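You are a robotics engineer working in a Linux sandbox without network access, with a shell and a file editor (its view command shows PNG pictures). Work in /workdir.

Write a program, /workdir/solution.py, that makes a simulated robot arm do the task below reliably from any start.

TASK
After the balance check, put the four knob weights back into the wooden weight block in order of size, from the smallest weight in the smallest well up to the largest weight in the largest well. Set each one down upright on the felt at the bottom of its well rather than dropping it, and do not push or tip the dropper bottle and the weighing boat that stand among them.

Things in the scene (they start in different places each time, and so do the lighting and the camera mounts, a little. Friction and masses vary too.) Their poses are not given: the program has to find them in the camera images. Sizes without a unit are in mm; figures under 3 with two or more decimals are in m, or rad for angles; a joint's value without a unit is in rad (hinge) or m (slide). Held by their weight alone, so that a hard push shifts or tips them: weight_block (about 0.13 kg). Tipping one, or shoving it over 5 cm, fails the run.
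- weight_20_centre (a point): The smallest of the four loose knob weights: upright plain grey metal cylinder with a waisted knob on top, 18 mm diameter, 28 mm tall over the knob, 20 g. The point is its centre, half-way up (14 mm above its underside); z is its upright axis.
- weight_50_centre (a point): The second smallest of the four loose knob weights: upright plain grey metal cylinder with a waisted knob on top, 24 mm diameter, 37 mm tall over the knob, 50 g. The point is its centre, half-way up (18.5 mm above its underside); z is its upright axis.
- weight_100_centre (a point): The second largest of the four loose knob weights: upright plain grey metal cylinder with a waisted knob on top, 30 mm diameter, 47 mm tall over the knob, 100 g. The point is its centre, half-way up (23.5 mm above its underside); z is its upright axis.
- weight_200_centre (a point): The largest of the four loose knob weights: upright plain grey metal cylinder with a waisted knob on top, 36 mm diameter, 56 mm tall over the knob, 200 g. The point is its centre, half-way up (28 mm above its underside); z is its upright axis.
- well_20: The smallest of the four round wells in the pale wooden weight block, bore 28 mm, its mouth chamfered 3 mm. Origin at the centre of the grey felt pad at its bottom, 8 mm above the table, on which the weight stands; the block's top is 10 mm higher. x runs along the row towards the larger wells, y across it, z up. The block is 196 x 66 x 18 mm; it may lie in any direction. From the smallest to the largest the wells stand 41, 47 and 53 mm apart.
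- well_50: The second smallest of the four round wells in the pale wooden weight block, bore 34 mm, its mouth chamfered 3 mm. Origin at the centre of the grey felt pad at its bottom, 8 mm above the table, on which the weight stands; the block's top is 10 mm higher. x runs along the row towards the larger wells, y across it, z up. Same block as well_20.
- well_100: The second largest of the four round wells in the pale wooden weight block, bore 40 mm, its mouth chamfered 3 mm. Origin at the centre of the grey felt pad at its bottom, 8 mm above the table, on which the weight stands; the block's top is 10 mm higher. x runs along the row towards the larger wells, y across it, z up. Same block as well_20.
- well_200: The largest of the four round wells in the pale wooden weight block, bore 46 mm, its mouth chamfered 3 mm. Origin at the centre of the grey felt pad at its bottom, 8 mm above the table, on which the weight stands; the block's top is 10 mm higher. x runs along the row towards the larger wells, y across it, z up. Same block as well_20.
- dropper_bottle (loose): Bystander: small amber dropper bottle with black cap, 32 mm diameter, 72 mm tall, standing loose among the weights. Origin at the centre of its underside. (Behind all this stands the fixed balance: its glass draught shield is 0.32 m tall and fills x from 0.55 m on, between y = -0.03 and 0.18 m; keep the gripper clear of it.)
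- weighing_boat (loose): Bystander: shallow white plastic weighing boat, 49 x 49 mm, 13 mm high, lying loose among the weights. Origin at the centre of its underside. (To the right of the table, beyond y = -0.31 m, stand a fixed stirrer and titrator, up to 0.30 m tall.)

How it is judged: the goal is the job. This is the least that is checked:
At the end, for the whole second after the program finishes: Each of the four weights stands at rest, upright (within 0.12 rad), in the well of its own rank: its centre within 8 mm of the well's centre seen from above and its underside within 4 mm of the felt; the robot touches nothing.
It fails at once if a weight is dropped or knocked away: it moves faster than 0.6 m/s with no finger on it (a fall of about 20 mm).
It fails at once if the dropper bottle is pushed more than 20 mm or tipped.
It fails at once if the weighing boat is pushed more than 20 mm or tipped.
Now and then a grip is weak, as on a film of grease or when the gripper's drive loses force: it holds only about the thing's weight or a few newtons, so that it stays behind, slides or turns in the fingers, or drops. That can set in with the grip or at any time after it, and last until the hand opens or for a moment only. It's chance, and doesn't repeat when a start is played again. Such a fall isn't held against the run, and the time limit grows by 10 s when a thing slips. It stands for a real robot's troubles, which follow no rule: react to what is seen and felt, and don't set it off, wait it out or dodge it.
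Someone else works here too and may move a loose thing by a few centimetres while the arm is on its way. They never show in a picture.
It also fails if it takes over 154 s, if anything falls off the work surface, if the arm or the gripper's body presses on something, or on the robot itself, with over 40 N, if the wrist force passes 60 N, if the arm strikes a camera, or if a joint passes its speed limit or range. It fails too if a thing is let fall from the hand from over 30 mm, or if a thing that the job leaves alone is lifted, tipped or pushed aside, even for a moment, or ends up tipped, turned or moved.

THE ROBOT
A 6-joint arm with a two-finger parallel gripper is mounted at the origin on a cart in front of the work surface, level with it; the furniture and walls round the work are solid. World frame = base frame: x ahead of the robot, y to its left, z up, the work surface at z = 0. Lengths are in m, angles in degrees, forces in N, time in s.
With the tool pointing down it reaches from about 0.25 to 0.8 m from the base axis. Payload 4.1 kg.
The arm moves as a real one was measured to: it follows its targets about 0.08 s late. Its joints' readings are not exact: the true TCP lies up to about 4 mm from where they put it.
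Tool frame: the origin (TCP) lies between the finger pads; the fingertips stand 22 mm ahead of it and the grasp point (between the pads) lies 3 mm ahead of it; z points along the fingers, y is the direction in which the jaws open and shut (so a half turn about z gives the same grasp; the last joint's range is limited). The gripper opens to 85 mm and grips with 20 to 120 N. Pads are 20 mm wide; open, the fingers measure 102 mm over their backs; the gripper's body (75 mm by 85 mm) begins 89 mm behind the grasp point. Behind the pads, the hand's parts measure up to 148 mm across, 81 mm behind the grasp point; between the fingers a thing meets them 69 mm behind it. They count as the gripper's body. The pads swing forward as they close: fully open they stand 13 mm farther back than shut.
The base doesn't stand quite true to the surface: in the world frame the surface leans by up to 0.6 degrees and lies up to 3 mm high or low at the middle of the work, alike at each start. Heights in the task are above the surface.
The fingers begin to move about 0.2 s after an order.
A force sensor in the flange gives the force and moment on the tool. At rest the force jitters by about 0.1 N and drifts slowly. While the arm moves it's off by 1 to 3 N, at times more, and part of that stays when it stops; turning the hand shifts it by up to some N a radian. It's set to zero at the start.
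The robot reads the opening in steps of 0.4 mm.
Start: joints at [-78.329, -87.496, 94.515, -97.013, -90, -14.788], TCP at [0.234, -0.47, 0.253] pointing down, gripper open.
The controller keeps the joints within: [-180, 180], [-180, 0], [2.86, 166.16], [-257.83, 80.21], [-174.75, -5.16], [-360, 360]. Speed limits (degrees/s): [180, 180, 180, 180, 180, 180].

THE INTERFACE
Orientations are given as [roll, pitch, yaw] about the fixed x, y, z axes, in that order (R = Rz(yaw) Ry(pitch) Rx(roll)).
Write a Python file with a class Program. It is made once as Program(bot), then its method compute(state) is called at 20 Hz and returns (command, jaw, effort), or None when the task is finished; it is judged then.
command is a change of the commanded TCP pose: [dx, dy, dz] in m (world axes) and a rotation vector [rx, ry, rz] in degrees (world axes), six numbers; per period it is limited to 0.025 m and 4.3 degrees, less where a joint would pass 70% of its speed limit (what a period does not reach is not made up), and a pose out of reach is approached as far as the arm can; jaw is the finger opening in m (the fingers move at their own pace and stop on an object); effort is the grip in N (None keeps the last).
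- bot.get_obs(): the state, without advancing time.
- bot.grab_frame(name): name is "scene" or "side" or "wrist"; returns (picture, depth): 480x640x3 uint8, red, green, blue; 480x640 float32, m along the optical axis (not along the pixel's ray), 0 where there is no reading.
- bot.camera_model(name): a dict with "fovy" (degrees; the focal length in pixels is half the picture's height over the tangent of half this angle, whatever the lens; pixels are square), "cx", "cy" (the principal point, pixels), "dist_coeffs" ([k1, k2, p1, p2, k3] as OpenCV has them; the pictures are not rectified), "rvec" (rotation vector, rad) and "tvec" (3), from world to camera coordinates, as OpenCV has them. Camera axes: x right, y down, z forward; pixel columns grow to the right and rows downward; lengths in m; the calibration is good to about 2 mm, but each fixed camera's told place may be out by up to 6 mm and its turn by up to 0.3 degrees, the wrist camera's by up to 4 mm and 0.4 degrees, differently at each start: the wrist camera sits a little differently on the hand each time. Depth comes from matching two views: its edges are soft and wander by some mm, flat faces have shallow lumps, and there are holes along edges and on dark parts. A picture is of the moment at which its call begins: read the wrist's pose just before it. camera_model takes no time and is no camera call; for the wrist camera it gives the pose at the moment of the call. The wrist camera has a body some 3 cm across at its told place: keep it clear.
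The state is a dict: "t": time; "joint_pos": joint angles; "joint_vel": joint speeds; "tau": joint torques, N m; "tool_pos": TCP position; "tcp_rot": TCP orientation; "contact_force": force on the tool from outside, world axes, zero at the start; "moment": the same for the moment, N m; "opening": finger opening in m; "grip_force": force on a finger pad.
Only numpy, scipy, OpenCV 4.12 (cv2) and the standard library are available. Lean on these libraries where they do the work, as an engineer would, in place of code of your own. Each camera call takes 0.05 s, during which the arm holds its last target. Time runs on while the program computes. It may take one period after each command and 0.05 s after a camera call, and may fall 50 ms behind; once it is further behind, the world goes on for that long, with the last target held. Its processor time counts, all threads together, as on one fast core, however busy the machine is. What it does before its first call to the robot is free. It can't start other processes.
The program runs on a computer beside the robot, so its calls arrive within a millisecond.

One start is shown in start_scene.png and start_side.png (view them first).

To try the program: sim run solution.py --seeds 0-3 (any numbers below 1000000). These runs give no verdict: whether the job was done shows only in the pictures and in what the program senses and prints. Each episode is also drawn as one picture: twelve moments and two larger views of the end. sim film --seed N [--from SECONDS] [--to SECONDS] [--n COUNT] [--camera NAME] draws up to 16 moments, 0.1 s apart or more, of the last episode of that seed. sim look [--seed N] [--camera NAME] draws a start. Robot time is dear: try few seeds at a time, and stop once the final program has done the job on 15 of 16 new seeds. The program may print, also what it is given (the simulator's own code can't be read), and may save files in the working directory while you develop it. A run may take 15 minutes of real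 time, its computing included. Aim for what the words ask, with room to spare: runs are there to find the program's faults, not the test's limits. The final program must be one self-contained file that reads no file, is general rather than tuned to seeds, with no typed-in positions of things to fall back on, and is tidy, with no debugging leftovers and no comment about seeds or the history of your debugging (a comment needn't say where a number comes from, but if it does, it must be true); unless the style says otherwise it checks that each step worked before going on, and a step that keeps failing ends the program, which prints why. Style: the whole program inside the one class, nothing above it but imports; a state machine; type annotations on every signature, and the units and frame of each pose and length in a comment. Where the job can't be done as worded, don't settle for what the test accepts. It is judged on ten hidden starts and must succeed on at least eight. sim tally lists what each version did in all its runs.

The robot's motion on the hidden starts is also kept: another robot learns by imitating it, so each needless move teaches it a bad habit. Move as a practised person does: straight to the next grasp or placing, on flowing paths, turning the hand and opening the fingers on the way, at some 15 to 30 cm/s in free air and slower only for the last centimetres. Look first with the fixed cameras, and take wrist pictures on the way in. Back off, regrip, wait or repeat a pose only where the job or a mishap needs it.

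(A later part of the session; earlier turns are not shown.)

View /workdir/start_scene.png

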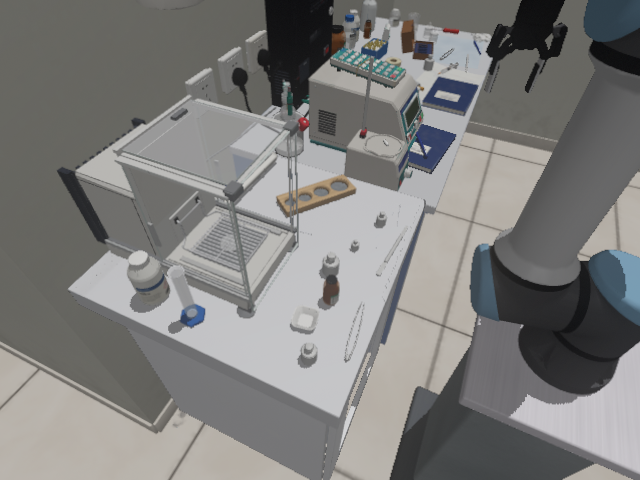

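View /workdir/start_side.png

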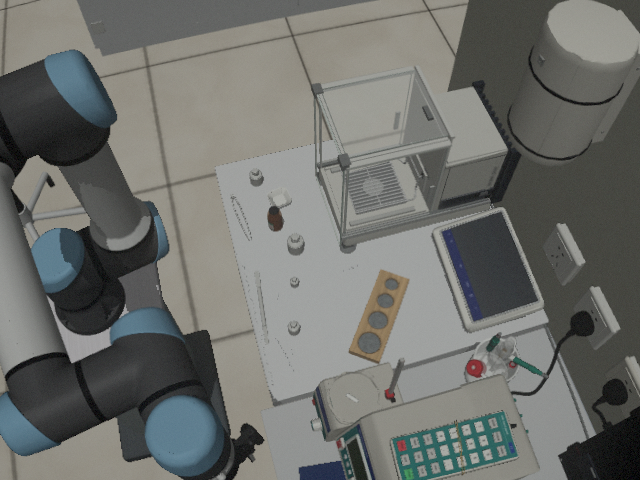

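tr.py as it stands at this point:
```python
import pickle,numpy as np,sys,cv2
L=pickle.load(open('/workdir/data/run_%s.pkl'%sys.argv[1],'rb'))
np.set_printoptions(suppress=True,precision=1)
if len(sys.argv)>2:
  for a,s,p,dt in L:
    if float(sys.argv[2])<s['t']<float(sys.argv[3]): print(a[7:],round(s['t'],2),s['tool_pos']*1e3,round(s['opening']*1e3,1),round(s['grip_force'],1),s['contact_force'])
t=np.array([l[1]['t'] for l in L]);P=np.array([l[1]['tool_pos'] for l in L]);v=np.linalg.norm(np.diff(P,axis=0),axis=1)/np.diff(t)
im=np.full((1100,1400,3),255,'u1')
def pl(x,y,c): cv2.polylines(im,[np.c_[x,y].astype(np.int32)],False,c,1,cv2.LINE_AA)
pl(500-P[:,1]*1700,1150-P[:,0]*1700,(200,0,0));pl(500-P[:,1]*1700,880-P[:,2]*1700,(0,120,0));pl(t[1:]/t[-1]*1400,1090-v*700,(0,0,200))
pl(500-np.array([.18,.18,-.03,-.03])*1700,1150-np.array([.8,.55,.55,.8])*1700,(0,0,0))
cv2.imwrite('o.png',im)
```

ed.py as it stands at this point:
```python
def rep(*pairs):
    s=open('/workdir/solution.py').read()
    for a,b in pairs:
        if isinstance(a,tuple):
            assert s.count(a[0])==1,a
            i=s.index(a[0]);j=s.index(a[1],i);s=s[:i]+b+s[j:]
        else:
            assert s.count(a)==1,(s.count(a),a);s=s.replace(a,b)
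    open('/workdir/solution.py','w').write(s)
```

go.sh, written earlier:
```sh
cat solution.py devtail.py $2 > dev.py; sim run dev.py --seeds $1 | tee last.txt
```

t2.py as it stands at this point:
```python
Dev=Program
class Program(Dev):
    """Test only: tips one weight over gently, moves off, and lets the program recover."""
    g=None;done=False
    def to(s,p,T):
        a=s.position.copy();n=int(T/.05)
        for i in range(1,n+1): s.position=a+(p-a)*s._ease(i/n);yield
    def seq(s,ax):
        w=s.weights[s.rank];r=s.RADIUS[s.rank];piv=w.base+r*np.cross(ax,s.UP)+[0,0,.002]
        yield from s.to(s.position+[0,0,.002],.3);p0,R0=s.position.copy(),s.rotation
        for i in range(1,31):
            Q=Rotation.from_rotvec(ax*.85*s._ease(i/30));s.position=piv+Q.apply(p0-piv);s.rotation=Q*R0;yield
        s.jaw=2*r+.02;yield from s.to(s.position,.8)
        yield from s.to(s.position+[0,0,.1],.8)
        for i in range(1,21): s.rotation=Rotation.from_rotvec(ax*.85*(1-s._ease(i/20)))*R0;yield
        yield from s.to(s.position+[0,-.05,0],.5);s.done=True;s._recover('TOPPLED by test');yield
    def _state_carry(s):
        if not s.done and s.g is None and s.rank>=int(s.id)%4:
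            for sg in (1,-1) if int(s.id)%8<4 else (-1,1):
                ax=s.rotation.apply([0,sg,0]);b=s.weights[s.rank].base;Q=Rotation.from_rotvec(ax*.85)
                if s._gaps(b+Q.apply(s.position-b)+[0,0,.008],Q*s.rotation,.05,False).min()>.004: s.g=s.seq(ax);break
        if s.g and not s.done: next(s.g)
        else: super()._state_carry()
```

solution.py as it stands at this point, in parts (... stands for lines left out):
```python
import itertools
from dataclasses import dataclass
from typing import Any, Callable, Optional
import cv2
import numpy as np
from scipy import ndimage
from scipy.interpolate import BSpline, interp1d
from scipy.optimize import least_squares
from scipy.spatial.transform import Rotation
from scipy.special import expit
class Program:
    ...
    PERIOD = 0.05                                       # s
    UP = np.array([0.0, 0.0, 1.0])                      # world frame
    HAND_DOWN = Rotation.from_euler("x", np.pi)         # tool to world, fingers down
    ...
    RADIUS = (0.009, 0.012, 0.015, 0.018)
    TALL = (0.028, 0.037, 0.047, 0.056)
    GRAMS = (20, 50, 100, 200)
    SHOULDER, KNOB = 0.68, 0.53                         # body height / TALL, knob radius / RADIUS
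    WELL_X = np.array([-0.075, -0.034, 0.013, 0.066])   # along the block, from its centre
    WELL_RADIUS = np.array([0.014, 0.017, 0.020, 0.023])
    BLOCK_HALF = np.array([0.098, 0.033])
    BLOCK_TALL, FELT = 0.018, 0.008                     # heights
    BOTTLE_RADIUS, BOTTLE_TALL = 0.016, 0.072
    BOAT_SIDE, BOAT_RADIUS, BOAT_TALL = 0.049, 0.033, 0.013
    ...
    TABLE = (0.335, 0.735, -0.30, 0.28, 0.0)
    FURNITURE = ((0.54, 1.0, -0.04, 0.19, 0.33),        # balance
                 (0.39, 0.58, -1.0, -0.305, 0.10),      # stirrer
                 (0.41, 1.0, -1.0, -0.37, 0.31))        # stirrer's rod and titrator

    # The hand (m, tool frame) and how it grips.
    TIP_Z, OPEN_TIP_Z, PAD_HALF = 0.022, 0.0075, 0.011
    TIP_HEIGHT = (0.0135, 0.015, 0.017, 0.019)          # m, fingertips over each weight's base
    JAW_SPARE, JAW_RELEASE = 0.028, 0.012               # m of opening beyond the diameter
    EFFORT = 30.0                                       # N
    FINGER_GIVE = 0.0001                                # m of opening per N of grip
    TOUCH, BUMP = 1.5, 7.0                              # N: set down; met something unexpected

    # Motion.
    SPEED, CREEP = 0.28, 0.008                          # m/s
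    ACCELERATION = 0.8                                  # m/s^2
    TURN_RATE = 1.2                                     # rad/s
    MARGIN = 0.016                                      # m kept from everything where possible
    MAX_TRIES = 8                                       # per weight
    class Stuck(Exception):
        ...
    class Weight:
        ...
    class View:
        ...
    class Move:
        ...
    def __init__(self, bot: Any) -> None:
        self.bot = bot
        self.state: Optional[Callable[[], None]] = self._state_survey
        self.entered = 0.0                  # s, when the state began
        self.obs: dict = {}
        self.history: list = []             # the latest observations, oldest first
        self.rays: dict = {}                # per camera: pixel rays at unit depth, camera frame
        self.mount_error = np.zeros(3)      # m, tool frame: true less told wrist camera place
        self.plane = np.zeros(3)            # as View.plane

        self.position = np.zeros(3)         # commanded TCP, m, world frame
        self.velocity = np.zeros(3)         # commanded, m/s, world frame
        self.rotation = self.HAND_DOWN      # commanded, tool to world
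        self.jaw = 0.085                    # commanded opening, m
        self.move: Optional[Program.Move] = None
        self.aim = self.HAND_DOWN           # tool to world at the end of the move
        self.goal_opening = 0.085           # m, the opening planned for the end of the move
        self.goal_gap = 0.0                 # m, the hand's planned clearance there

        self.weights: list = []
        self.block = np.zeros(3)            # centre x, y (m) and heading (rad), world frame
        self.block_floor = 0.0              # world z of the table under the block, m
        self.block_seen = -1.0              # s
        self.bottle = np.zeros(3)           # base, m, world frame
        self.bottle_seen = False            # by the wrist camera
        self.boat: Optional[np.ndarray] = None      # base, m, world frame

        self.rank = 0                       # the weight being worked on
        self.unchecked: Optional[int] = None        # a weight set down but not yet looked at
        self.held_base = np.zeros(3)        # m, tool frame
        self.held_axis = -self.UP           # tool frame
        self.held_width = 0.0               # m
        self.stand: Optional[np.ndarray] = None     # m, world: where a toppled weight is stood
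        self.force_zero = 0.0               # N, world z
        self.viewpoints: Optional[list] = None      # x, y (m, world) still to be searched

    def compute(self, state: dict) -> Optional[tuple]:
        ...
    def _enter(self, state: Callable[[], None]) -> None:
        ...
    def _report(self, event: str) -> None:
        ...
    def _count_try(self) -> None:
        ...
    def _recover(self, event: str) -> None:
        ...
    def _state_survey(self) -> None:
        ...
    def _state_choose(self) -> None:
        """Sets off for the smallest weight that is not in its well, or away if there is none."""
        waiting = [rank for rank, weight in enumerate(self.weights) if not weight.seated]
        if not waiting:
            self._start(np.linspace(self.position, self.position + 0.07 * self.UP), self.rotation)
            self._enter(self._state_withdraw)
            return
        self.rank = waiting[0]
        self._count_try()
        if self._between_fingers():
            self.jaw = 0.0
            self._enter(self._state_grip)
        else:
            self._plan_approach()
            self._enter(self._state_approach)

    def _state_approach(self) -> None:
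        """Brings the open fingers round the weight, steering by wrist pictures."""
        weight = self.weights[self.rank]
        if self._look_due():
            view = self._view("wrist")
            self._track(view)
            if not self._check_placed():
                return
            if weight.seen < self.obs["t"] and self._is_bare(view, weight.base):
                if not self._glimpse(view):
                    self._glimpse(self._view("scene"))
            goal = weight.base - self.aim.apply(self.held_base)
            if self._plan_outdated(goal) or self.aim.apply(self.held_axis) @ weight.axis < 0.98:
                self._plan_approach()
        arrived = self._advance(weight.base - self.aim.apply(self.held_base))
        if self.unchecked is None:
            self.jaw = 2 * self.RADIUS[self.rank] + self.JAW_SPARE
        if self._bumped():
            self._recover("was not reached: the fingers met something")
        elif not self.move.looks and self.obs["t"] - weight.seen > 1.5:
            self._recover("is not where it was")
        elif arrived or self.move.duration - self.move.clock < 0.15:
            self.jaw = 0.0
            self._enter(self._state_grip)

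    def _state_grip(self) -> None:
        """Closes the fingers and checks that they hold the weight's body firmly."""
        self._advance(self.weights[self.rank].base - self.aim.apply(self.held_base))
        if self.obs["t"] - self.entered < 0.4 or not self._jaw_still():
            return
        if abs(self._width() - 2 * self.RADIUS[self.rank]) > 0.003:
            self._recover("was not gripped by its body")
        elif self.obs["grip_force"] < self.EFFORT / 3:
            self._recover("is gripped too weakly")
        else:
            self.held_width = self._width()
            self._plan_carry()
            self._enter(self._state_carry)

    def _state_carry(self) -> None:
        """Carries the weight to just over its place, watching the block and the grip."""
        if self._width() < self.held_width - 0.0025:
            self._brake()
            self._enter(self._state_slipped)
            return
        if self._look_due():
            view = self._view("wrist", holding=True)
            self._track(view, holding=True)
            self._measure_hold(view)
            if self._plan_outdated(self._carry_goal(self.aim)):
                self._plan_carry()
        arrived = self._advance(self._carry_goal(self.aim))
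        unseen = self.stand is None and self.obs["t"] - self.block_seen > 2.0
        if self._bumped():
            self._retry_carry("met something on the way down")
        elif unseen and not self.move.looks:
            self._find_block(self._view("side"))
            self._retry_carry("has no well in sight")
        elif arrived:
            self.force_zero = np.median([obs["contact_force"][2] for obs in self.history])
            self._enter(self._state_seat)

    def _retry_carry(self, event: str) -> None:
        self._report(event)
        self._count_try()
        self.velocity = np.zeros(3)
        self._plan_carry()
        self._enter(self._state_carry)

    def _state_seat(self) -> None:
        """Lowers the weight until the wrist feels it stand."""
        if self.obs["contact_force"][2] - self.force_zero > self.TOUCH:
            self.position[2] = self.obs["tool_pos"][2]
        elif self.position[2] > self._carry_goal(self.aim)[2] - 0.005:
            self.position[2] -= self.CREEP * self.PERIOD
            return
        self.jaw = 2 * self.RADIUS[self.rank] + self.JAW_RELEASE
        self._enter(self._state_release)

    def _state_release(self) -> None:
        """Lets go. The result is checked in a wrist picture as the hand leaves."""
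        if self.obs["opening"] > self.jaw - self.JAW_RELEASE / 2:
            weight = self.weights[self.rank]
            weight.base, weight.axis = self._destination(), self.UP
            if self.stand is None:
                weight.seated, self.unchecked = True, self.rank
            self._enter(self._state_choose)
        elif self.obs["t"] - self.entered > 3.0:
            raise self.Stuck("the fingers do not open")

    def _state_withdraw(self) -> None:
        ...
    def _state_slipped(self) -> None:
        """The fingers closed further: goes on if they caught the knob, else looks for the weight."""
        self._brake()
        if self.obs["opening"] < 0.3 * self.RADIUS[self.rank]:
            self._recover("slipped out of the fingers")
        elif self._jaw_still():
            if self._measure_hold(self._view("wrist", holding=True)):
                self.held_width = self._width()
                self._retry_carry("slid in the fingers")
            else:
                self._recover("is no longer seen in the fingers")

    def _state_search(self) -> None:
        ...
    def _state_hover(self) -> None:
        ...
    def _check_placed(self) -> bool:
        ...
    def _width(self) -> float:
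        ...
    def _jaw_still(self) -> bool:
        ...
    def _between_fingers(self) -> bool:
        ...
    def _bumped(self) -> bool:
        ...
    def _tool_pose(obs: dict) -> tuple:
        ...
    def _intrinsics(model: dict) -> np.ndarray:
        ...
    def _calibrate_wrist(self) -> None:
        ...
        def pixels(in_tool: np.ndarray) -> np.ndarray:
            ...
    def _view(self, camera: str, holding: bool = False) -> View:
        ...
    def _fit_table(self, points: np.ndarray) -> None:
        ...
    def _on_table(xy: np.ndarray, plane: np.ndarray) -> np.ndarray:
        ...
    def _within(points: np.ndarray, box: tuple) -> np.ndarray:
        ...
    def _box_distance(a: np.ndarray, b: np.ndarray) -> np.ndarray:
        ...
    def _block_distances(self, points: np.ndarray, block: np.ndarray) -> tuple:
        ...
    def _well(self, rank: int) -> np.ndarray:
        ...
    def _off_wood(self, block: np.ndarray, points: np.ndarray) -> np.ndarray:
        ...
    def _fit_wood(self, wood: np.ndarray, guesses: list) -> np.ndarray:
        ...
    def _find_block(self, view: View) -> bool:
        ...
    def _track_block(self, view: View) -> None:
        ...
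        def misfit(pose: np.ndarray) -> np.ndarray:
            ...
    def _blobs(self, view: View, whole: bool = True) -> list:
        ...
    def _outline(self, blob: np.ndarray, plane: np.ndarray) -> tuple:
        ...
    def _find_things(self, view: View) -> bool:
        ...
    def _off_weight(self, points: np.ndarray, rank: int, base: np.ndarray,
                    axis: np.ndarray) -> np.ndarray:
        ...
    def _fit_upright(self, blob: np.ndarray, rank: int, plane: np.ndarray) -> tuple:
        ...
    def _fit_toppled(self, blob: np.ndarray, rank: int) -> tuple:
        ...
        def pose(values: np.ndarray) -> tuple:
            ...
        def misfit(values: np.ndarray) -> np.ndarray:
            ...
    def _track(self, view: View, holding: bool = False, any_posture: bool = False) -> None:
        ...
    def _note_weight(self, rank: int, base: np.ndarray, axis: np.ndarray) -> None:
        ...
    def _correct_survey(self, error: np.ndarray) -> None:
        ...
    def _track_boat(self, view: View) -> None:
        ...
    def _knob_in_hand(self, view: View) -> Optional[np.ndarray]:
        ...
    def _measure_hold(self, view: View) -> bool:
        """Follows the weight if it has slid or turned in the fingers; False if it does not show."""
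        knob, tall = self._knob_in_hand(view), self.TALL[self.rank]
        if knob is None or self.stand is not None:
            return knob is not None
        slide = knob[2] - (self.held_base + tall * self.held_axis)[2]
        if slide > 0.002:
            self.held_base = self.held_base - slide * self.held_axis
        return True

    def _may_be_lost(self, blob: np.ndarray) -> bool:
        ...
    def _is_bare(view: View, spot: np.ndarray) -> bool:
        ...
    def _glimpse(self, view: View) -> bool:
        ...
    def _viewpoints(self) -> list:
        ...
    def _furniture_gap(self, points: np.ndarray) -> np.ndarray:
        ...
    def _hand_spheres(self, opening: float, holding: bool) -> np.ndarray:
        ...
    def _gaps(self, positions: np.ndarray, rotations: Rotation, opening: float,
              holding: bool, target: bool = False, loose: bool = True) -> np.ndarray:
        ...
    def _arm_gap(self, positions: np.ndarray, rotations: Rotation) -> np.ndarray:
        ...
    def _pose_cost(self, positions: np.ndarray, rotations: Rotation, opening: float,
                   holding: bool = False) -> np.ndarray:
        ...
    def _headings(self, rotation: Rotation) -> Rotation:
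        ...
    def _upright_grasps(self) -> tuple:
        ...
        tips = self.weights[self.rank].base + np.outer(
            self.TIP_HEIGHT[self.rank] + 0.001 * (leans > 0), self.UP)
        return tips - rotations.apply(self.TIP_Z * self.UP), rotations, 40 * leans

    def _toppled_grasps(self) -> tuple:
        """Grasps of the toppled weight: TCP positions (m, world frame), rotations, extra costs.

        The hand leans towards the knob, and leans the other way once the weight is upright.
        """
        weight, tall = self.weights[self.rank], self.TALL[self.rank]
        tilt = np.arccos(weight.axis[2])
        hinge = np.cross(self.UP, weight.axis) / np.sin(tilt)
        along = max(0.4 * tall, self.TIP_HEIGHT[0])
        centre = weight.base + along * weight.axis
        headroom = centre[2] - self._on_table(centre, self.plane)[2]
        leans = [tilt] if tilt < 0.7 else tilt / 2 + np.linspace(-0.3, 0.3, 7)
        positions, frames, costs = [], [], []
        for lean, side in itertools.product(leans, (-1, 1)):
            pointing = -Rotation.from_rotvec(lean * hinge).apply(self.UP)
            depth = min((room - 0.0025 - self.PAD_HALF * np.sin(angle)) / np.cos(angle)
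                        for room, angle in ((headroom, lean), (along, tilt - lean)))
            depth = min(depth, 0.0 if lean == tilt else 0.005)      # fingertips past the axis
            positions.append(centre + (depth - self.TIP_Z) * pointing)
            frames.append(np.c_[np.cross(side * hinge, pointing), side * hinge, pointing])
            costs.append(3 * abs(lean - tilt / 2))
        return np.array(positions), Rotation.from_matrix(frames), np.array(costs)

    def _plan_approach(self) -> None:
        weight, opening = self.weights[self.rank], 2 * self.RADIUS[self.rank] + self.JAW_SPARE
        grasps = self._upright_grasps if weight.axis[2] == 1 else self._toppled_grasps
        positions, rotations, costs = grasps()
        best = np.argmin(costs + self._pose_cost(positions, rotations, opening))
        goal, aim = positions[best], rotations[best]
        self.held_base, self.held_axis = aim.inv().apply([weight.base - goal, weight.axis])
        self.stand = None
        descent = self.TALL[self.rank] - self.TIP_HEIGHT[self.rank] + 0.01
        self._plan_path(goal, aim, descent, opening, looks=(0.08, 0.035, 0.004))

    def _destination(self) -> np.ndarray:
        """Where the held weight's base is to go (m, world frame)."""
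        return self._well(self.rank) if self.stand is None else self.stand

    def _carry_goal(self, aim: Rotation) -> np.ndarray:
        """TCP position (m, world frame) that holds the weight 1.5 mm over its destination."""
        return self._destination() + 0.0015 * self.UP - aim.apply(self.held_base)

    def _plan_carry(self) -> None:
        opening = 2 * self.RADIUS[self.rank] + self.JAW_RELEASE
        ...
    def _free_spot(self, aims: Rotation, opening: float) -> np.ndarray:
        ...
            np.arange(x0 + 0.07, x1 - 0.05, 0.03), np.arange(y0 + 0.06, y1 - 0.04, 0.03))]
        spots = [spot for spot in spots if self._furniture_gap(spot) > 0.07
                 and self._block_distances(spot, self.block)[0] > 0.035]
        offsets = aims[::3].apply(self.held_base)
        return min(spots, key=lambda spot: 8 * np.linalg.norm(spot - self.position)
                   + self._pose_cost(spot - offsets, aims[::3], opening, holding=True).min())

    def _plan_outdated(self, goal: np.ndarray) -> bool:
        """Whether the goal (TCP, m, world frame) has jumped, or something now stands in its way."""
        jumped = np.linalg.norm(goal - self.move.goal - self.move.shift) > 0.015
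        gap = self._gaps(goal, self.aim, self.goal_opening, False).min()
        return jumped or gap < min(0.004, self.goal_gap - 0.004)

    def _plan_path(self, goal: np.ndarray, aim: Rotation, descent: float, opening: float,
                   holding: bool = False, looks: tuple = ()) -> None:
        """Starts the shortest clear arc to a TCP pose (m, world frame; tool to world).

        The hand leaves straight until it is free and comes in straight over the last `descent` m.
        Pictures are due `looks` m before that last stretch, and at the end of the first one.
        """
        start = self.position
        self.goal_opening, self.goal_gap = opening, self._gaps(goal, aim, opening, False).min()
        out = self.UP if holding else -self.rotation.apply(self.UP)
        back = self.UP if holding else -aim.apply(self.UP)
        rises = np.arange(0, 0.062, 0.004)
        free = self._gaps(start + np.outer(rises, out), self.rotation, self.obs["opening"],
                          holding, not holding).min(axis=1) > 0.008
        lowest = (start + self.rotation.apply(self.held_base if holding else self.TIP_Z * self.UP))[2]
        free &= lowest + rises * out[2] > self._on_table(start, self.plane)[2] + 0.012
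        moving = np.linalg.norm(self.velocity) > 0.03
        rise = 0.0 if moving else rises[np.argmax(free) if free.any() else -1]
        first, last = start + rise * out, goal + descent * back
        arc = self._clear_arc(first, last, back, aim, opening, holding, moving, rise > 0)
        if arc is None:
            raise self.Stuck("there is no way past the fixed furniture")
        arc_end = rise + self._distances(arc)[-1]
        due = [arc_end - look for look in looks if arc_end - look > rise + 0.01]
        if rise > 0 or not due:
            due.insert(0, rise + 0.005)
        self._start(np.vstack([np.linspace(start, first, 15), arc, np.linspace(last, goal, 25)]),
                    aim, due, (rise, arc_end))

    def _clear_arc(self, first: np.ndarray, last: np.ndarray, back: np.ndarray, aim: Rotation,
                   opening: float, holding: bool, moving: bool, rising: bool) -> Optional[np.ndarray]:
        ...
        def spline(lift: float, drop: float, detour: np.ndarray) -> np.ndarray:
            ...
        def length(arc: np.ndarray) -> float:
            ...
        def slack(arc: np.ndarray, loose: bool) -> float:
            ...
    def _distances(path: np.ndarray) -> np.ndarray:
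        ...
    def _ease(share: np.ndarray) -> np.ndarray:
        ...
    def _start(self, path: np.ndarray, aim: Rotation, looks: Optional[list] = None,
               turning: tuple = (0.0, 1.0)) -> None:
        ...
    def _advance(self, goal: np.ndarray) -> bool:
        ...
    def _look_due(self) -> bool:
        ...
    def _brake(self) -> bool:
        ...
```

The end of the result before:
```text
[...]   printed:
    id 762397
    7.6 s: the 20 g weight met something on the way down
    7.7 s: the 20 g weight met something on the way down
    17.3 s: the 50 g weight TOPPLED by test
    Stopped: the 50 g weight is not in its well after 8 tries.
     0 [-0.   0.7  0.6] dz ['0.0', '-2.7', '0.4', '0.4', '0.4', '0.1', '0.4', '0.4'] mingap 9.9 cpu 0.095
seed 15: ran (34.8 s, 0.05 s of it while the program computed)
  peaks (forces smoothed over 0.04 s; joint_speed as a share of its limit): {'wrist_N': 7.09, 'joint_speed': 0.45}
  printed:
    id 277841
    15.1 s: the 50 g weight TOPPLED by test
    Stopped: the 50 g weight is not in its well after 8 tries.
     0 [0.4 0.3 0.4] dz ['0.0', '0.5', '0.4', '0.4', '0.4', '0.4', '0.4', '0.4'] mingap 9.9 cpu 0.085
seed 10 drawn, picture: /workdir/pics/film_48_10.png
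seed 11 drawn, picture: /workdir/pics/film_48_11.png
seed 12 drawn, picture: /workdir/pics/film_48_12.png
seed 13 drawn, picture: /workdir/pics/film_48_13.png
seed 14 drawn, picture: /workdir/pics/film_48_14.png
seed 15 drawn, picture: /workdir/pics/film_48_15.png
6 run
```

```bash
cd /workdir; tail -22 data/log_668471.txt | cut -c1-170; echo; awk '$1>6.5 && $1<9.5 || $1>17 && $1<27' data/log_762397.txt | cut -c1-170; python3 tr.py 762397 6.9 8.0;  awk '$1>15 && $1<24' data/log_048529.txt | cut -c1-150; sim film --seed 12 --from 18 --to 23.2 --n 6 --camera side; sim film --seed 14 --from 17 --to 27 --n 12 --camera wrist
```

```text
15.72   look [415.7 209.6  56.2] seen [] w [416.  209.8   3.7]  blk False [ 589.5 -203.2   10.2] boat True
15.72   hold True [ 0. -0. 39.] knob [ 1.8  0.  -7.9] exp [-0.  0. -8.]
17.32   look [ 526.5 -148.4  126.1] seen [0, 3] w [416.  209.8   3.7]  blk True [ 589.  -204.3   10.1] boat True
17.32   hold True [ 0. -0. 39.] knob [ 1.8  0.  -8.1] exp [-0.  0. -8.]
17.68   look [ 576.7 -194.9  104.6] seen [0, 1] w [416.  209.8   3.7]  blk True [ 588.6 -203.2    9.9] boat True
17.68   hold True [ 0. -0. 39.] knob [ 1.8  0.  -8. ] exp [-0.  0. -8.]
17.98   look [ 588.3 -203.2   77.4] seen [0, 1] w [416.  209.8   3.7]  blk True [ 588.4 -202.8    9.9] boat True
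17.98   hold True [ 0. -0. 39.] knob [ 1.9  0.  -8. ] exp [-0.  0. -8.]
18.48 _state_seat 2 [ 588.3 -202.8   52.4] open 28.3 gf 29.9 fz 0.0 
18.77 _state_release 2 [ 588.3 -202.8   48.9] open 28.3 gf 30.3 fz 5.8 SEATDZ -0.0
19.07  gap 19.3 fixed 32.5
19.07  plan [440.6 -62.7  42. ] zmax 0.117 len 0.314 T 2.04 [180.0, 0.0, -174.0]
19.07 _state_approach 3 [ 588.4 -202.8   48.9] open 40.9 gf 0.0 fz 1.3 
19.48   look [ 588.2 -202.7   79.9] seen [0, 1, 2] w [440.6 -62.7   1. ]  blk True [ 636.5 -225.7   10.5] boat True
19.48 PLACED 2 [-0.4  0.6 -0.5]
20.12   look [ 495.6 -114.8  117.4] seen [3] w [440.6 -62.6   1.2]  blk True [ 638.  -226.3   10.8] boat True
20.32   look [465.7 -86.4 114.9] seen [3] w [441.1 -62.6   1.4]  blk True [ 637.  -227.5   10.8] boat True
20.57   look [442.7 -64.1  96.5] seen [3] w [440.6 -62.3   1.5]  blk True [ 637.9 -226.2   10.9] boat True
21.18 _state_grip 3 [440.6 -62.3  48.9] open 64.2 gf 0.0 fz 1.1 
21.73  gap 6.6 fixed 28.1
21.73  plan [ 637.9 -226.2   53.4] zmax 0.131 len 0.363 T 2.12 [180.0, 0.0, -174.0]
21.73 _state_carry 3 [440.9 -62.5  42.8] open 34.4 gf 29.6 fz 6.0 

6.78   look [ 639.  -157.   102.4] seen [] w [419.4 216.6   4.9]  blk True [ 657.8 -160.7   11.9] boat True
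6.78   hold True [ 0.  -0.  35.5] knob [0.3 0.  7.4] exp [ 0.  -0.   7.5]
7.08   look [ 657.3 -160.6   77.4] seen [] w [419.4 216.6   4.9]  blk True [ 657.5 -160.7   11.9] boat True
7.08   hold True [ 0.  -0.  35.5] knob [0.4 0.  7.2] exp [ 0.  -0.   7.5]
7.63  gap 10.6 fixed 75.7
7.63  plan [ 657.5 -160.7   48.9] zmax 0.074 len 0.050 T 0.95 [180.0, 0.0, -94.0]
7.68  gap 11.5 fixed 75.7
7.68  plan [ 657.5 -160.7   48.9] zmax 0.074 len 0.049 T 0.94 [180.0, 0.0, -94.0]
8.23   look [ 657.8 -160.8   71.5] seen [] w [419.4 216.6   4.9]  blk True [ 657.2 -160.8   11.9] boat True
8.23   hold True [ 0.  -0.  39.5] knob [ 0.4  0.  11.5] exp [ 0.  -0.  11.5]
8.68 _state_seat 0 [ 657.2 -160.8   54.9] open 14.1 gf 35.3 fz -0.2 
8.98 _state_release 0 [ 657.3 -160.8   51.4] open 14.1 gf 35.7 fz 3.4 SEATDZ 0.0
9.28  gap 19.2 fixed 26.3
9.28  plan [439.1  76.   40.7] zmax 0.101 len 0.450 T 2.48 [180.0, 0.0, -94.0]
9.28 _state_approach 1 [ 657.2 -160.8   51.4] open 27.5 gf 0.0 fz 0.1 
17.28 _state_search 1 [437.8  -3.3 139.1] open 43.9 gf 0.0 fz -0.6 
17.53   look [437.8  -6.6 139.1] seen [1, 2] w [439.2  63.1  15.7] [-108.8 -993.8  -21.5] blk False [ 625.6 -187.    11.3] boat True
17.78   look [437.8  -6.5 139.1] seen [1, 2] w [439.3  62.4  16.2] [-100.1 -994.1  -43. ] blk False [ 625.6 -187.    11.3] boat True
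17.78  gap 18.8 fixed 34.9
17.78  plan [437.   39.3  30.7] zmax 0.139 len 0.118 T 1.31 [-180.0, 29.0, -96.0]
17.78 _state_approach 1 [437.8  -6.5 139.1] open 52.0 gf 0.0 fz -0.4 
18.33   look [434.8   6.2  97.1] seen [1, 2] w [438.9  61.9  16.7] [ -69.6 -996.7  -40.8] blk False [ 625.6 -187.    11.3] boat True
18.63   look [434.7  19.8  65. ] seen [1, 2] w [438.8  60.9  16.6] [ -65.3 -997.3  -34.9] blk False [ 625.6 -187.    11.3] boat True
19.13 _state_grip 1 [436.1  35.1  36.3] open 52.0 gf 0.0 fz -0.5 
19.68  gap 11.1 fixed 43.9
19.68  plan [398.6  44.2  27.5] zmax 0.067 len 0.103 T 2.21 [180.0, -63.0, -66.0]
19.68 _state_carry 1 [436.6  37.8  31.4] open 21.4 gf 30.7 fz 5.0 
20.03   look [436.3  37.6  50.6] seen [] w [438.8  60.9  16.6] [ -65.3 -997.3  -34.9] blk False [ 625.6 -187.    11.3] boat True
20.03   hold True [-13.2   0.   24. ] knob [6.9 0.  2.8] exp [19.9  0.   7.4]
20.73   look [419.4  40.6  66.8] seen [2] w [438.8  60.9  16.6] [ -65.3 -997.3  -34.9] blk False [ 625.6 -187.    11.3] boat True
20.73   hold True [-13.2   0.   24. ] knob [7.2 0.  2.6] exp [19.9  0.   7.4]
21.53   look [399.   44.1  55.4] seen [] w [438.8  60.9  16.6] [ -65.3 -997.3  -34.9] blk False [ 625.6 -187.    11.3] boat True
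21.53   hold True [-13.2   0.   24. ] knob [6.9 0.  2.7] exp [19.9  0.   7.4]
22.08 _state_seat 1 [398.6  44.2  28.7] open 21.4 gf 30.3 fz -1.1 
22.73 _state_release 1 [398.6  44.1  23.3] open 21.4 gf 30.4 fz 3.4 SEATDZ -2.7
23.03 _state_grip 1 [398.6  44.2  23.3] open 34.4 gf 0.0 fz 0.9 
23.48  gap 21.4 fixed 108.6
23.48  plan [398.6  44.2  27.5] zmax 0.056 len 0.058 T 1.01 [180.0, -63.0, -66.0]
23.48 _state_carry 1 [398.7  44.1  26.3] open 21.0 gf 32.9 fz 4.0 
23.78   look [398.5  44.1  39.1] seen [0] w [405.   30.    3.4]  blk False [ 625.6 -187.    11.3] boat True
23.78   hold True [-13.2   0.   24. ] knob [5.5 0.  5.3] exp [19.9  0.   7.4]
24.08   look [398.7  44.3  54.1] seen [] w [405.   30.    3.4]  blk False [ 625.6 -187.    11.3] boat True
24.08   hold True [-13.2   0.   24. ] knob [5.6 0.  5.2] exp [19.9  0.   7.4]
24.63 _state_seat 1 [398.6  44.2  28.8] open 21.0 gf 32.7 fz -0.2 
24.88 _state_release 1 [398.6  44.2  26.4] open 21.0 gf 32.8 fz 3.3 SEATDZ 0.4
25.18 _state_grip 1 [398.6  44.2  26.4] open 34.4 gf 0.0 fz 0.6 
25.63  gap 22.2 fixed 108.6
25.63  plan [398.6  44.2  27.5] zmax 0.056 len 0.058 T 1.01 [180.0, -63.0, -66.0]
25.63 _state_carry 1 [398.7  44.1  26.3] open 21.0 gf 32.8 fz 4.3 
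25.93   look [398.5  44.1  39.1] seen [2] w [405.   30.    3.4]  blk False [ 625.6 -187.    11.3] boat True
25.93   hold True [-13.2   0.   24. ] knob [5.2 0.  5.1] exp [19.9  0.   7.4]
26.23   look [398.7  44.3  54.1] seen [] w [405.   30.    3.4]  blk False [ 625.6 -187.    11.3] boat True
26.23   hold True [-13.2   0.   24. ] knob [5.7 0.  5.1] exp [19.9  0.   7.4]
26.78 _state_seat 1 [398.6  44.2  28.8] open 21.0 gf 32.6 fz -0.0 
carry 6.93 [ 651.3 -159.5   92.4] 14.9 30.9 [-1.   0.6  0.5]
carry 6.98 [ 654.3 -160.1   87.6] 14.9 30.9 [-0.4  0.7  0.3]
carry 7.03 [ 656.3 -160.5   82.4] 14.9 30.9 [ 0.2  0.7 -1.4]
carry 7.08 [ 657.3 -160.6   77.4] 14.9 30.9 [-0.1  0.2 -0.7]
carry 7.18 [ 657.6 -160.6   71. ] 14.9 30.9 [0.  0.1 0.5]
carry 7.23 [ 657.7 -160.7   68.5] 14.9 30.9 [0.1 0.7 0.4]
carry 7.28 [ 657.7 -160.7   65.4] 17.6 2.5 [ 0.2  0.2 -0.3]
carry 7.33 [ 657.6 -160.7   62.3] 17.6 2.5 [-0.3  0.2  0.1]
carry 7.38 [ 657.5 -160.7   59.5] 18.0 1.1 [-0.4  0.7  0.2]
carry 7.43 [ 657.5 -160.7   57.1] 14.1 35.4 [-0.8  0.1 -0.8]
carry 7.48 [ 657.5 -160.7   54.9] 14.1 35.3 [-0.4  0.4 -0. ]
carry 7.53 [ 657.5 -160.7   53. ] 14.1 35.3 [-0.6  0.7 -0.1]
carry 7.58 [ 657.5 -160.7   51.4] 14.1 36.1 [-1.4  1.2  7. ]
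carry 7.63 [ 657.8 -160.9   50.9] 14.1 37.0 [-6.6  2.4 19.2]
carry 7.68 [ 658.1 -161.    50.8] 14.1 37.2 [-6.6  1.8 22.1]
carry 7.73 [ 658.1 -161.1   50.9] 14.1 36.9 [-5.9  1.8 18.2]
carry 7.78 [ 658.  -160.9   51.2] 14.1 35.9 [-1.8  0.7  6.5]
carry 7.83 [ 657.7 -160.8   51.8] 14.1 35.3 [-0.8  0.2 -1.1]
carry 7.88 [ 657.4 -160.7   53.6] 14.1 35.3 [-0.6  0.9 -1.2]
carry 7.93 [ 657.3 -160.6   57.5] 14.1 35.3 [ 0.2  0.9 -1.6]
carry 7.98 [ 657.4 -160.7   62.7] 14.1 35.3 [ 0.8  0.7 -1. ]
15.25 _state_search 1 [431.8  54.  138. ] open 43.9 gf 0.0 fz 0.3 
15.50   look [431.7  50.8 138. ] seen [1, 3] w [432.   85.2  15.2] [-26.6 999.6  -8.2] blk False [ 567.3 -201.4    9.9] boat True
15.75   look [431.7  50.8 138. ] seen [1, 3] w [432.2  85.3  15.1] [-31.  999.5  -9.4] blk False [ 567.3 -201.4    9.9] boat True
15.75  gap 40.9 fixed 40.9
15.75  plan [431.3 114.   28.7] zmax 0.138 len 0.170 T 1.62 [180.0, -45.0, -88.0]
15.75 _state_approach 1 [431.7  50.8 138. ] open 52.0 gf 0.0 fz 0.1 
16.30   look [430.9  91.6 112.6] seen [1] w [430.9  85.5  14.9] [ 43.4 998.7 -25.7] blk False [ 567.3 -201.4    9.9] boat True
16.65   look [429.1 128.5  88.8] seen [1] w [431.4  84.8  14.1] [-35.7 999.3 -10.6] blk False [ 567.3 -201.4    9.9] boat True
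16.95   look [429.5 140.9  56.3] seen [1] w [430.2  84.7  13.8] [ 30.8 999.5  -7.4] blk False [ 567.3 -201.4    9.9] boat True
17.45 _state_grip 1 [429.1 117.8  31.8] open 52.0 gf 0.0 fz -2.3 
18.00  gap 22.4 fixed 47.2
18.00  plan [433.   76.3  31.5] zmax 0.066 len 0.088 T 1.98 [180.0, 45.0, -98.0]
18.00 _state_carry 1 [429.4 113.4  27.6] open 21.4 gf 31.4 fz 0.2 
18.90   look [431.   93.4  53. ] seen [] w [430.2  84.7  13.8] [ 30.8 999.5  -7.4] blk False [ 567.3 -201.4    9.9] boat True
18.90   hold True [10.5 -0.  30. ] knob [-9.4  0.   1.5] exp [-15.8  -0.    3.9]
19.55   look [432.9  76.9  61.7] seen [] w [430.2  84.7  13.8] [ 30.8 999.5  -7.4] blk False [ 567.3 -201.4    9.9] boat True
19.55   hold True [10.5 -0.  30. ] knob [-10.    0.    1.5] exp [-15.8  -0.    3.9]
20.10 _state_seat 1 [433.   76.3  33.4] open 21.4 gf 31.3 fz -0.3 
20.15 _state_release 1 [433.1  76.4  32.6] open 21.4 gf 32.4 fz 20.2 SEATDZ 2.6
20.45 _state_grip 1 [433.   76.3  32.6] open 34.4 gf 0.0 fz 0.5 
20.90  gap 31.5 fixed 52.4
20.90  plan [433.   76.3  31.5] zmax 0.059 len 0.056 T 1.00 [180.0, 45.0, -98.0]
20.90 _state_carry 1 [433.3  76.3  30.4] open 21.4 gf 31.2 fz 10.0 
21.20   look [432.9  76.3  43.2] seen [] w [435.   90.    1.4]  blk False [ 567.3 -201.4    9.9] boat True
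21.20   hold True [10.5 -0.  30. ] knob [-11.5   0.   -0.2] exp [-15.8  -0.    3.9]
21.50   look [433.2  76.1  57. ] seen [] w [435.   90.    1.4]  blk False [ 567.3 -201.4    9.9] boat True
21.50   hold True [10.5 -0.  30. ] knob [-10.9   0.    0. ] exp [-15.8  -0.    3.9]
22.00 _state_seat 1 [433.   76.3  33.8] open 21.4 gf 30.6 fz 0.2 
22.25 _state_release 1 [433.   76.3  30.4] open 21.4 gf 31.0 fz 6.6 SEATDZ 0.4
22.55 _state_grip 1 [433.   76.3  30.5] open 34.8 gf 0.0 fz 0.9 
23.00  gap 31.5 fixed 52.4
23.00  plan [433.   76.3  31.5] zmax 0.059 len 0.056 T 1.00 [180.0, 45.0, -98.0]
23.00 _state_carry 1 [433.3  76.3  30.4] open 21.4 gf 31.2 fz 10.2 
23.30   look [432.9  76.3  43.2] seen [] w [435.   90.    1.4]  blk False [ 567.3 -201.4    9.9] boat True
23.30   hold True [10.5 -0.  30. ] knob [-10.8   0.   -0.1] exp [-15.8  -0.    3.9]
23.60   look [433.2  76.1  57. ] seen [] w [435.   90.    1.4]  blk False [ 567.3 -201.4    9.9] boat True
23.60   hold True [10.5 -0.  30. ] knob [-11.4   0.   -0.1] exp [-15.8  -0.    3.9]
picture: /workdir/pics/part_1_12.png
picture: /workdir/pics/part_2_14.png
```

View /workdir/pics/part_1_12.png

View /workdir/pics/part_2_14.png

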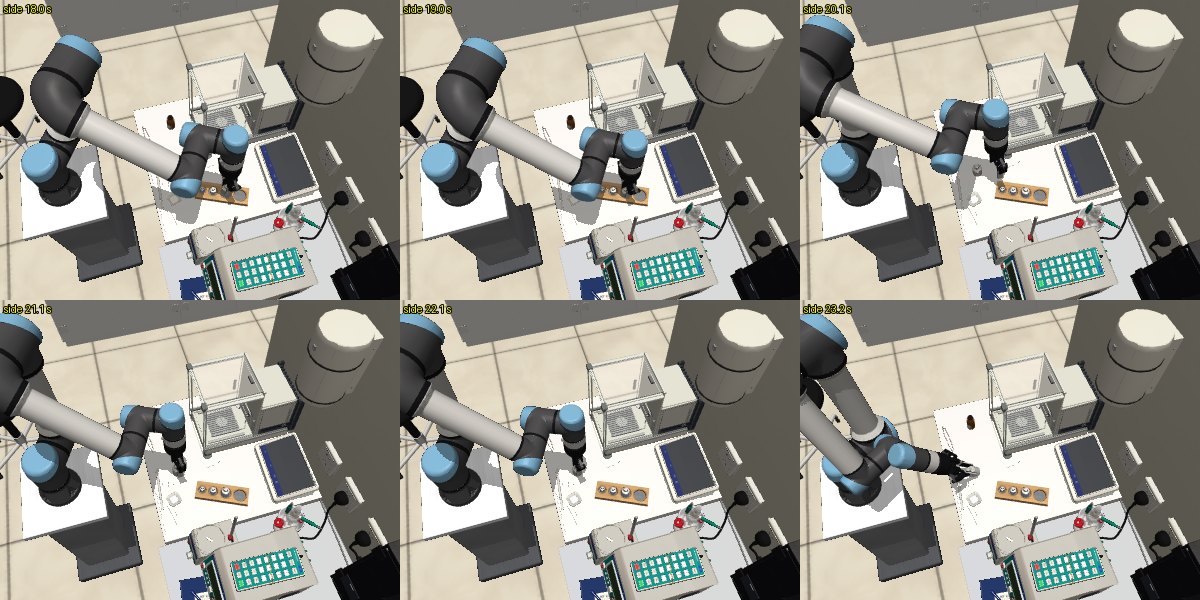

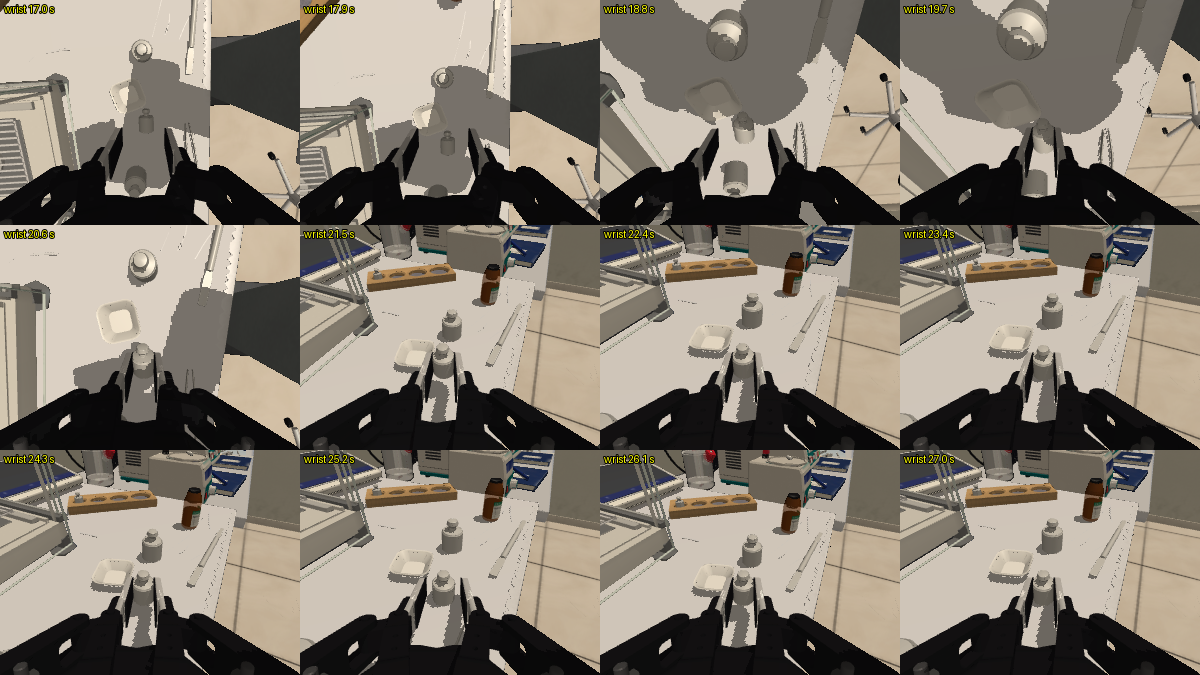

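```bash
cd /workdir; rm data/f_*; python3 - <<'E'
from ed import rep
rep(('        if self._between_fingers():','        if self.stand is None and self._between_fingers():'),
(('        if self._look_due():\n            view = self._view("wrist", holding=True)','    def _retry_carry'),
'''        self.force_zero = np.median([obs["contact_force"][2] for obs in self.history])
        nearly_down = np.linalg.norm(self.obs["tool_pos"] - self._carry_goal(self.aim)) < 0.005
        if nearly_down and self.obs["contact_force"][2] - self.force_zero > 2 * self.TOUCH:
            self._state_seat()
            return
        if self._bumped():
            self.position = self._tool_pose(self.obs)[0]
            self._retry_carry("met something on the way down")
            return
        grip_changed = abs(self.obs["grip_force"] - self.held_force) > self.EFFORT / 3
        if self._look_due() or grip_changed:
            view = self._view("wrist", holding=True)
            self._track(view, holding=True)
            self._measure_hold(view)
            if self._plan_outdated(self._carry_goal(self.aim)):
                self._plan_carry()
        if self.stand is None and not self.move.looks and self.obs["t"] - self.block_seen > 2.0:
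            self._find_block(self._view("side"))
            self._retry_carry("has no well in sight")
        elif self._advance(self._carry_goal(self.aim)):
            self._enter(self._state_seat)

'''),
('''        knob, tall = self._knob_in_hand(view), self.TALL[self.rank]
''','''        knob, tall = self._knob_in_hand(view), self.TALL[self.rank]
        self.held_force = self.obs["grip_force"]
'''),
('''            self.held_width = self._width()
            self._plan_carry()''','''            self.held_width, self.held_force = self._width(), self.obs["grip_force"]
            self._plan_carry()'''),
('''        self.stand: Optional[np.ndarray] = None     # m, world: where a toppled weight is stood
''','''        self.held_force = 0.0               # N, the grip when the hold was last checked
        self.stand: Optional[np.ndarray] = None     # m, world: the base's stopover on the table
        self.goal_axis = self.UP            # world frame: the weight's axis once set down
'''),
('elif self.position[2] > self._carry_goal(self.aim)[2] - 0.005:','elif self.position[2] > self._carry_goal(self.aim)[2] - 2 * self._hover_gap() - 0.002:'),
('self._destination(), self.UP\n','self._destination(), self.goal_axis\n'),
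('''        self.stand = None
        descent = self.TALL[self.rank] - self.TIP_HEIGHT[self.rank] + 0.01
''','''        self.stand, self.goal_axis = None, self.UP
        descent = self.TALL[self.rank] - self.TIP_HEIGHT[self.rank] + 0.01
'''),
(('        The hand leans towards the knob','    def _plan_approach'),
'''        The hand leans towards the knob, and leans the other way once the weight is upright.
        Where it has no room for that it comes from above, to lay the weight down somewhere better.
        """
        weight, tall = self.weights[self.rank], self.TALL[self.rank]
        tilt = np.arccos(weight.axis[2])
        hinge = np.cross(self.UP, weight.axis) / np.sin(tilt)
        along = max(0.4 * tall, self.TIP_HEIGHT[0])
        centre = weight.base + along * weight.axis
        headroom = centre[2] - self._on_table(centre, self.plane)[2]
        if self._block_distances(centre, self.block)[0] < 0:
            headroom -= self.BLOCK_TALL
        leans = np.r_[-0.2, 0.0, tilt, tilt - self.WELL_LEAN + 0.01, tilt / 2 + np.linspace(-0.24, 0.24, 7)]
        positions, frames, costs = [], [], []
        for lean, side in itertools.product(leans[leans < self.MAX_LEAN], (-1, 1)):
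            rest = abs(tilt - lean)
            depth = min(0.005, (headroom - 0.0025 - self.PAD_HALF * np.sin(abs(lean))) / np.cos(lean))
            if rest < self.WELL_LEAN:
                depth, cost = min(depth, 0.0), rest
            elif rest < self.MAX_LEAN:
                depth = min(depth, (along - 0.0025 - self.PAD_HALF * np.sin(rest)) / np.cos(rest))
                cost = 6 + 3 * abs(lean - tilt / 2)
            else:
                cost = 25 + 20 * abs(lean)
            pointing = -Rotation.from_rotvec(lean * hinge).apply(self.UP)
            positions.append(centre + (depth - self.TIP_Z) * pointing)      # tips `depth` past the axis
            frames.append(np.c_[np.cross(side * hinge, pointing), side * hinge, pointing])
            costs.append(cost)
        return np.array(positions), Rotation.from_matrix(frames), np.array(costs)

'''),
(('    def _carry_goal(','    def _plan_outdated'),
'''    def _hover_gap(self) -> float:
        """How far (m) over its destination the weight begins to be lowered by feel."""
        return 0.0015 if self.stand is None else 0.005

    def _carry_goal(self, aim: Rotation) -> np.ndarray:
        """TCP position (m, world frame) that holds the weight just over its destination."""
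        return self._destination() + self._hover_gap() * self.UP - aim.apply(self.held_base)

    def _plan_carry(self) -> None:
        """Heads for the well or, if the weight is held too much askew for that, for the table."""
        opening = 2 * self.RADIUS[self.rank] + self.JAW_RELEASE
        lean = np.arctan2(self.held_axis[0], -self.held_axis[2])
        lying = abs(lean) > self.MAX_LEAN
        pitch = lean - np.sign(lean) * np.pi / 2 * lying
        aims = self._headings(self.HAND_DOWN * Rotation.from_euler("y", pitch))
        if abs(lean) < self.WELL_LEAN:
            aim = aims[np.argmin(self._pose_cost(self._carry_goal(aims), aims, opening, True))]
        else:
            self.stand, aim = self._stopover(aims[::3], opening, lying)
            self.goal_axis = aim.apply(self.held_axis) if lying else self.UP
        self._plan_path(self._carry_goal(aim), aim, 0.025, opening, True, looks=(0.09, 0.03, 0.0))

    def _stopover(self, aims: Rotation, opening: float, lying: bool) -> tuple:
        """A roomy place nearby for the held weight's base (m, world frame), and the best of `aims`."""
        x0, x1, y0, y1, _ = self.TABLE
        rim = 0.06 + self.TALL[self.rank] * lying
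        if lying:
            hinges = np.cross(self.UP, aims.apply(self.held_axis))
            next_aims = Rotation.from_rotvec(np.pi / 4 * hinges) * aims
        else:
            next_aims = self._headings(self.HAND_DOWN)[::3]
        options = []
        for xy in itertools.product(np.arange(x0 + 0.075, x1 - rim, 0.03), np.arange(y0 + rim, y1 - rim, 0.03)):
            spot = self._on_table(np.array(xy), self.plane) + self.RADIUS[self.rank] * lying * self.UP
            if self._furniture_gap(spot) < 0.065 or self._block_distances(spot, self.block)[0] < 0.035:
                continue
            goals = spot - aims.apply(self.held_base)
            next_goals = goals + self.TIP_Z * (aims.apply(self.UP) - next_aims.apply(self.UP))
            next_costs = self._pose_cost(next_goals, next_aims, opening + 0.016)
            costs = (self._pose_cost(goals, aims, opening, True) + 8 * np.linalg.norm(spot - self.position)
                     + (next_costs if lying else next_costs.min()))
            options.append((costs.min(), spot, aims[np.argmin(costs)]))
        return min(options, key=lambda option: option[0])[1:]

'''),
('''    EFFORT = 30.0 ''','''    WELL_LEAN, MAX_LEAN = 0.21, 1.05                    # rad the hand may lean: at a well; at all
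    EFFORT = 30.0 '''),
('''        if arc is None:
''','''        if arc is None or self._gaps(goal, aim, opening, False, loose=False).min() < -0.01:
'''),
('''        arrived = self._advance(weight.base - self.aim.apply(self.held_base))
        if self.unchecked is None:
            self.jaw = 2 * self.RADIUS[self.rank] + self.JAW_SPARE
        if self._bumped():
            self._recover("was not reached: the fingers met something")
        elif not self.move.looks and self.obs["t"] - weight.seen > 1.5:
            self._recover("is not where it was")
        elif arrived or self.move.duration - self.move.clock < 0.15:
''','''            elif not self.move.looks and (gone or self.obs["t"] - weight.seen > 1.0):
                self._recover("is not where it was")
                return
        self._advance(weight.base - self.aim.apply(self.held_base))
        if self.unchecked is None:
            self.jaw = 2 * self.RADIUS[self.rank] + self.JAW_SPARE
        if self.move.duration - self.move.clock < 0.15:     # the fingers start late
'''),
('''            if weight.seen < self.obs["t"] and self._is_bare(view, weight.base):
                if not self._glimpse(view):
                    self._glimpse(self._view("scene"))
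''','''            gone = weight.seen < self.obs["t"] and self._is_bare(view, weight.base)
            if gone and not self._glimpse(view):
                self._glimpse(self._view("scene"))
'''),
('''        weight = self.weights[self.rank]
        if self._look_due():
''','''        weight = self.weights[self.rank]
        if self._bumped():
            self.position = self._tool_pose(self.obs)[0] + 0.002 * self.UP
            self._recover("was not reached: the fingers met something")
            return
        if self._look_due():
'''))
s=open('t2.py').read()
s=s.replace(">.004: s.g",">.004 and abs(ax[0])>.85: s.g").replace("int(s.id)%4","int(s.id)%3")
s+='''    forced=0
    def _toppled_grasps(s):
        p,r,c=super()._toppled_grasps()
        if int(s.id)%2 and not s.forced: c=np.where(abs(c-25)<1e-6,0,100)
        return p,r,c
    def _stopover(s,aims,o,lying):
        spot,aim=super()._stopover(aims,o,lying)
        if lying and int(s.id)%2 and not s.forced:
            s.forced=1;k=abs(aims.apply(s.held_axis)[:,0])-aims.apply([1,0,0])[:,0];aim=aims[np.argmax(k)];spot=s.weights[s.rank].base.copy();print('test lays it along',aim.apply(s.held_axis).round(2))
        return spot,aim
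'''
open('t2.py','w').write(s)
E
bash go.sh 10-15 t2.py
```

```text
seed 10: ran (51.56 s, 0.21 s of it while the program computed)
  peaks (forces smoothed over 0.04 s; joint_speed as a share of its limit): {'wrist_N': 10.57, 'joint_speed': 0.49}
  printed:
    id 107739
    8.4 s: the 20 g weight TOPPLED by test
    test lays it along [-1.    0.07  0.  ]
    Done: each weight was seen standing in its well.
     0 [ 0.2  0.5 -0.2] |  1 [ 0.1  0.5 -0.2] |  2 [ 0.1  0.3 -0.2] |  3 [-1.5  2.3 -0. ] dz ['-3.4', '-3.6', '-5.6', '0.0', '0.2', '-0.0', '0.0'] mingap 6.6 cpu 0.100
seed 11: ran (52.23 s, 0.13 s of it while the program computed)
  peaks (forces smoothed over 0.04 s; joint_speed as a share of its limit): {'wrist_N': 10.89, 'joint_speed': 0.5}
  printed:
    id 136683
    8.9 s: the 20 g weight TOPPLED by test
    test lays it along [-1.   -0.04  0.  ]
    Done: each weight was seen standing in its well.
     0 [1.2 0.8 0.4] |  1 [ 0.6 -0.2  0.4] |  2 [0.6 0.5 0.4] |  3 [1.1 0.8 0. ] dz ['-3.4', '-3.4', '-3.4', '0.0', '0.0', '0.2', '0.3'] mingap -0.8 cpu 0.117
seed 12: ran (27.02 s, 0.07 s of it while the program computed)
  peaks (forces smoothed over 0.04 s; joint_speed as a share of its limit): {'wrist_N': 7.01, 'joint_speed': 0.45}
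  printed:
    id 668471
    Done: each weight was seen standing in its well.
     0 [-0.3  0.3 -0.4] |  1 [ 0.   0.2 -0.5] |  2 [-0.4  0.6 -0.5] |  3 [-1.1 -0.2 -0. ] dz ['0.0', '0.0', '-0.0', '0.0'] mingap 6.6 cpu 0.072
seed 13: ran (51.58 s, 0.17 s of it while the program computed)
  peaks (forces smoothed over 0.04 s; joint_speed as a share of its limit): {'wrist_N': 18.87, 'joint_speed': 0.69}; upsets: ['weight_20 was moved 32 mm at 2.1 s']
  printed:
    id 048529
    15.3 s: the 50 g weight TOPPLED by test
    test lays it along [1.   0.03 0.  ]
    Done: each weight was seen standing in its well.
     0 [-0.1 -0.1 -0.3] |  1 [ 0.4 -0.3 -0.4] |  2 [ 0.3 -0.3 -0.4] |  3 [-1.3 -0.5 -0. ] dz ['-0.2', '-3.5', '-2.0', '-1.3', '-1.5', '-1.6', '0.1'] mingap 6.6 cpu 0.091
seed 14: ran (52.66 s, 0.06 s of it while the program computed)
  peaks (forces smoothed over 0.04 s; joint_speed as a share of its limit): {'wrist_N': 24.39, 'joint_speed': 0.49}
  printed:
    id 762397
    16.3 s: the 50 g weight TOPPLED by test
    test lays it along [-0.99  0.13  0.  ]
    Done: each weight was seen standing in its well.
     0 [0.2 1.7 0.7] |  1 [ 0.3 -0.5  0.6] |  2 [-0.1 -0.4  0.7] |  3 [0.9 0.6 0. ] dz ['0.5', '-3.5', '-2.4', '-3.6', '0.1', '0.2', '-0.0'] mingap 6.6 cpu 0.096
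seed 15: stopped at 17.81 s: the arm or the gripper's body pressed on something with over 40 N (arm forearm on analytical_balance_c7) (17.81 s, 0.06 s of it while the program computed)
  peaks (forces smoothed over 0.04 s; joint_speed as a share of its limit): {'wrist_N': 6.39, 'joint_speed': 0.35}
  printed:
    id 277841
seed 10 drawn, picture: /workdir/pics/film_54_10.png
seed 11 drawn, picture: /workdir/pics/film_54_11.png
seed 12 drawn, picture: /workdir/pics/film_54_12.png
seed 13 drawn, picture: /workdir/pics/film_54_13.png
seed 14 drawn, picture: /workdir/pics/film_54_14.png
seed 15 drawn, picture: /workdir/pics/film_54_15.png
6 run
```

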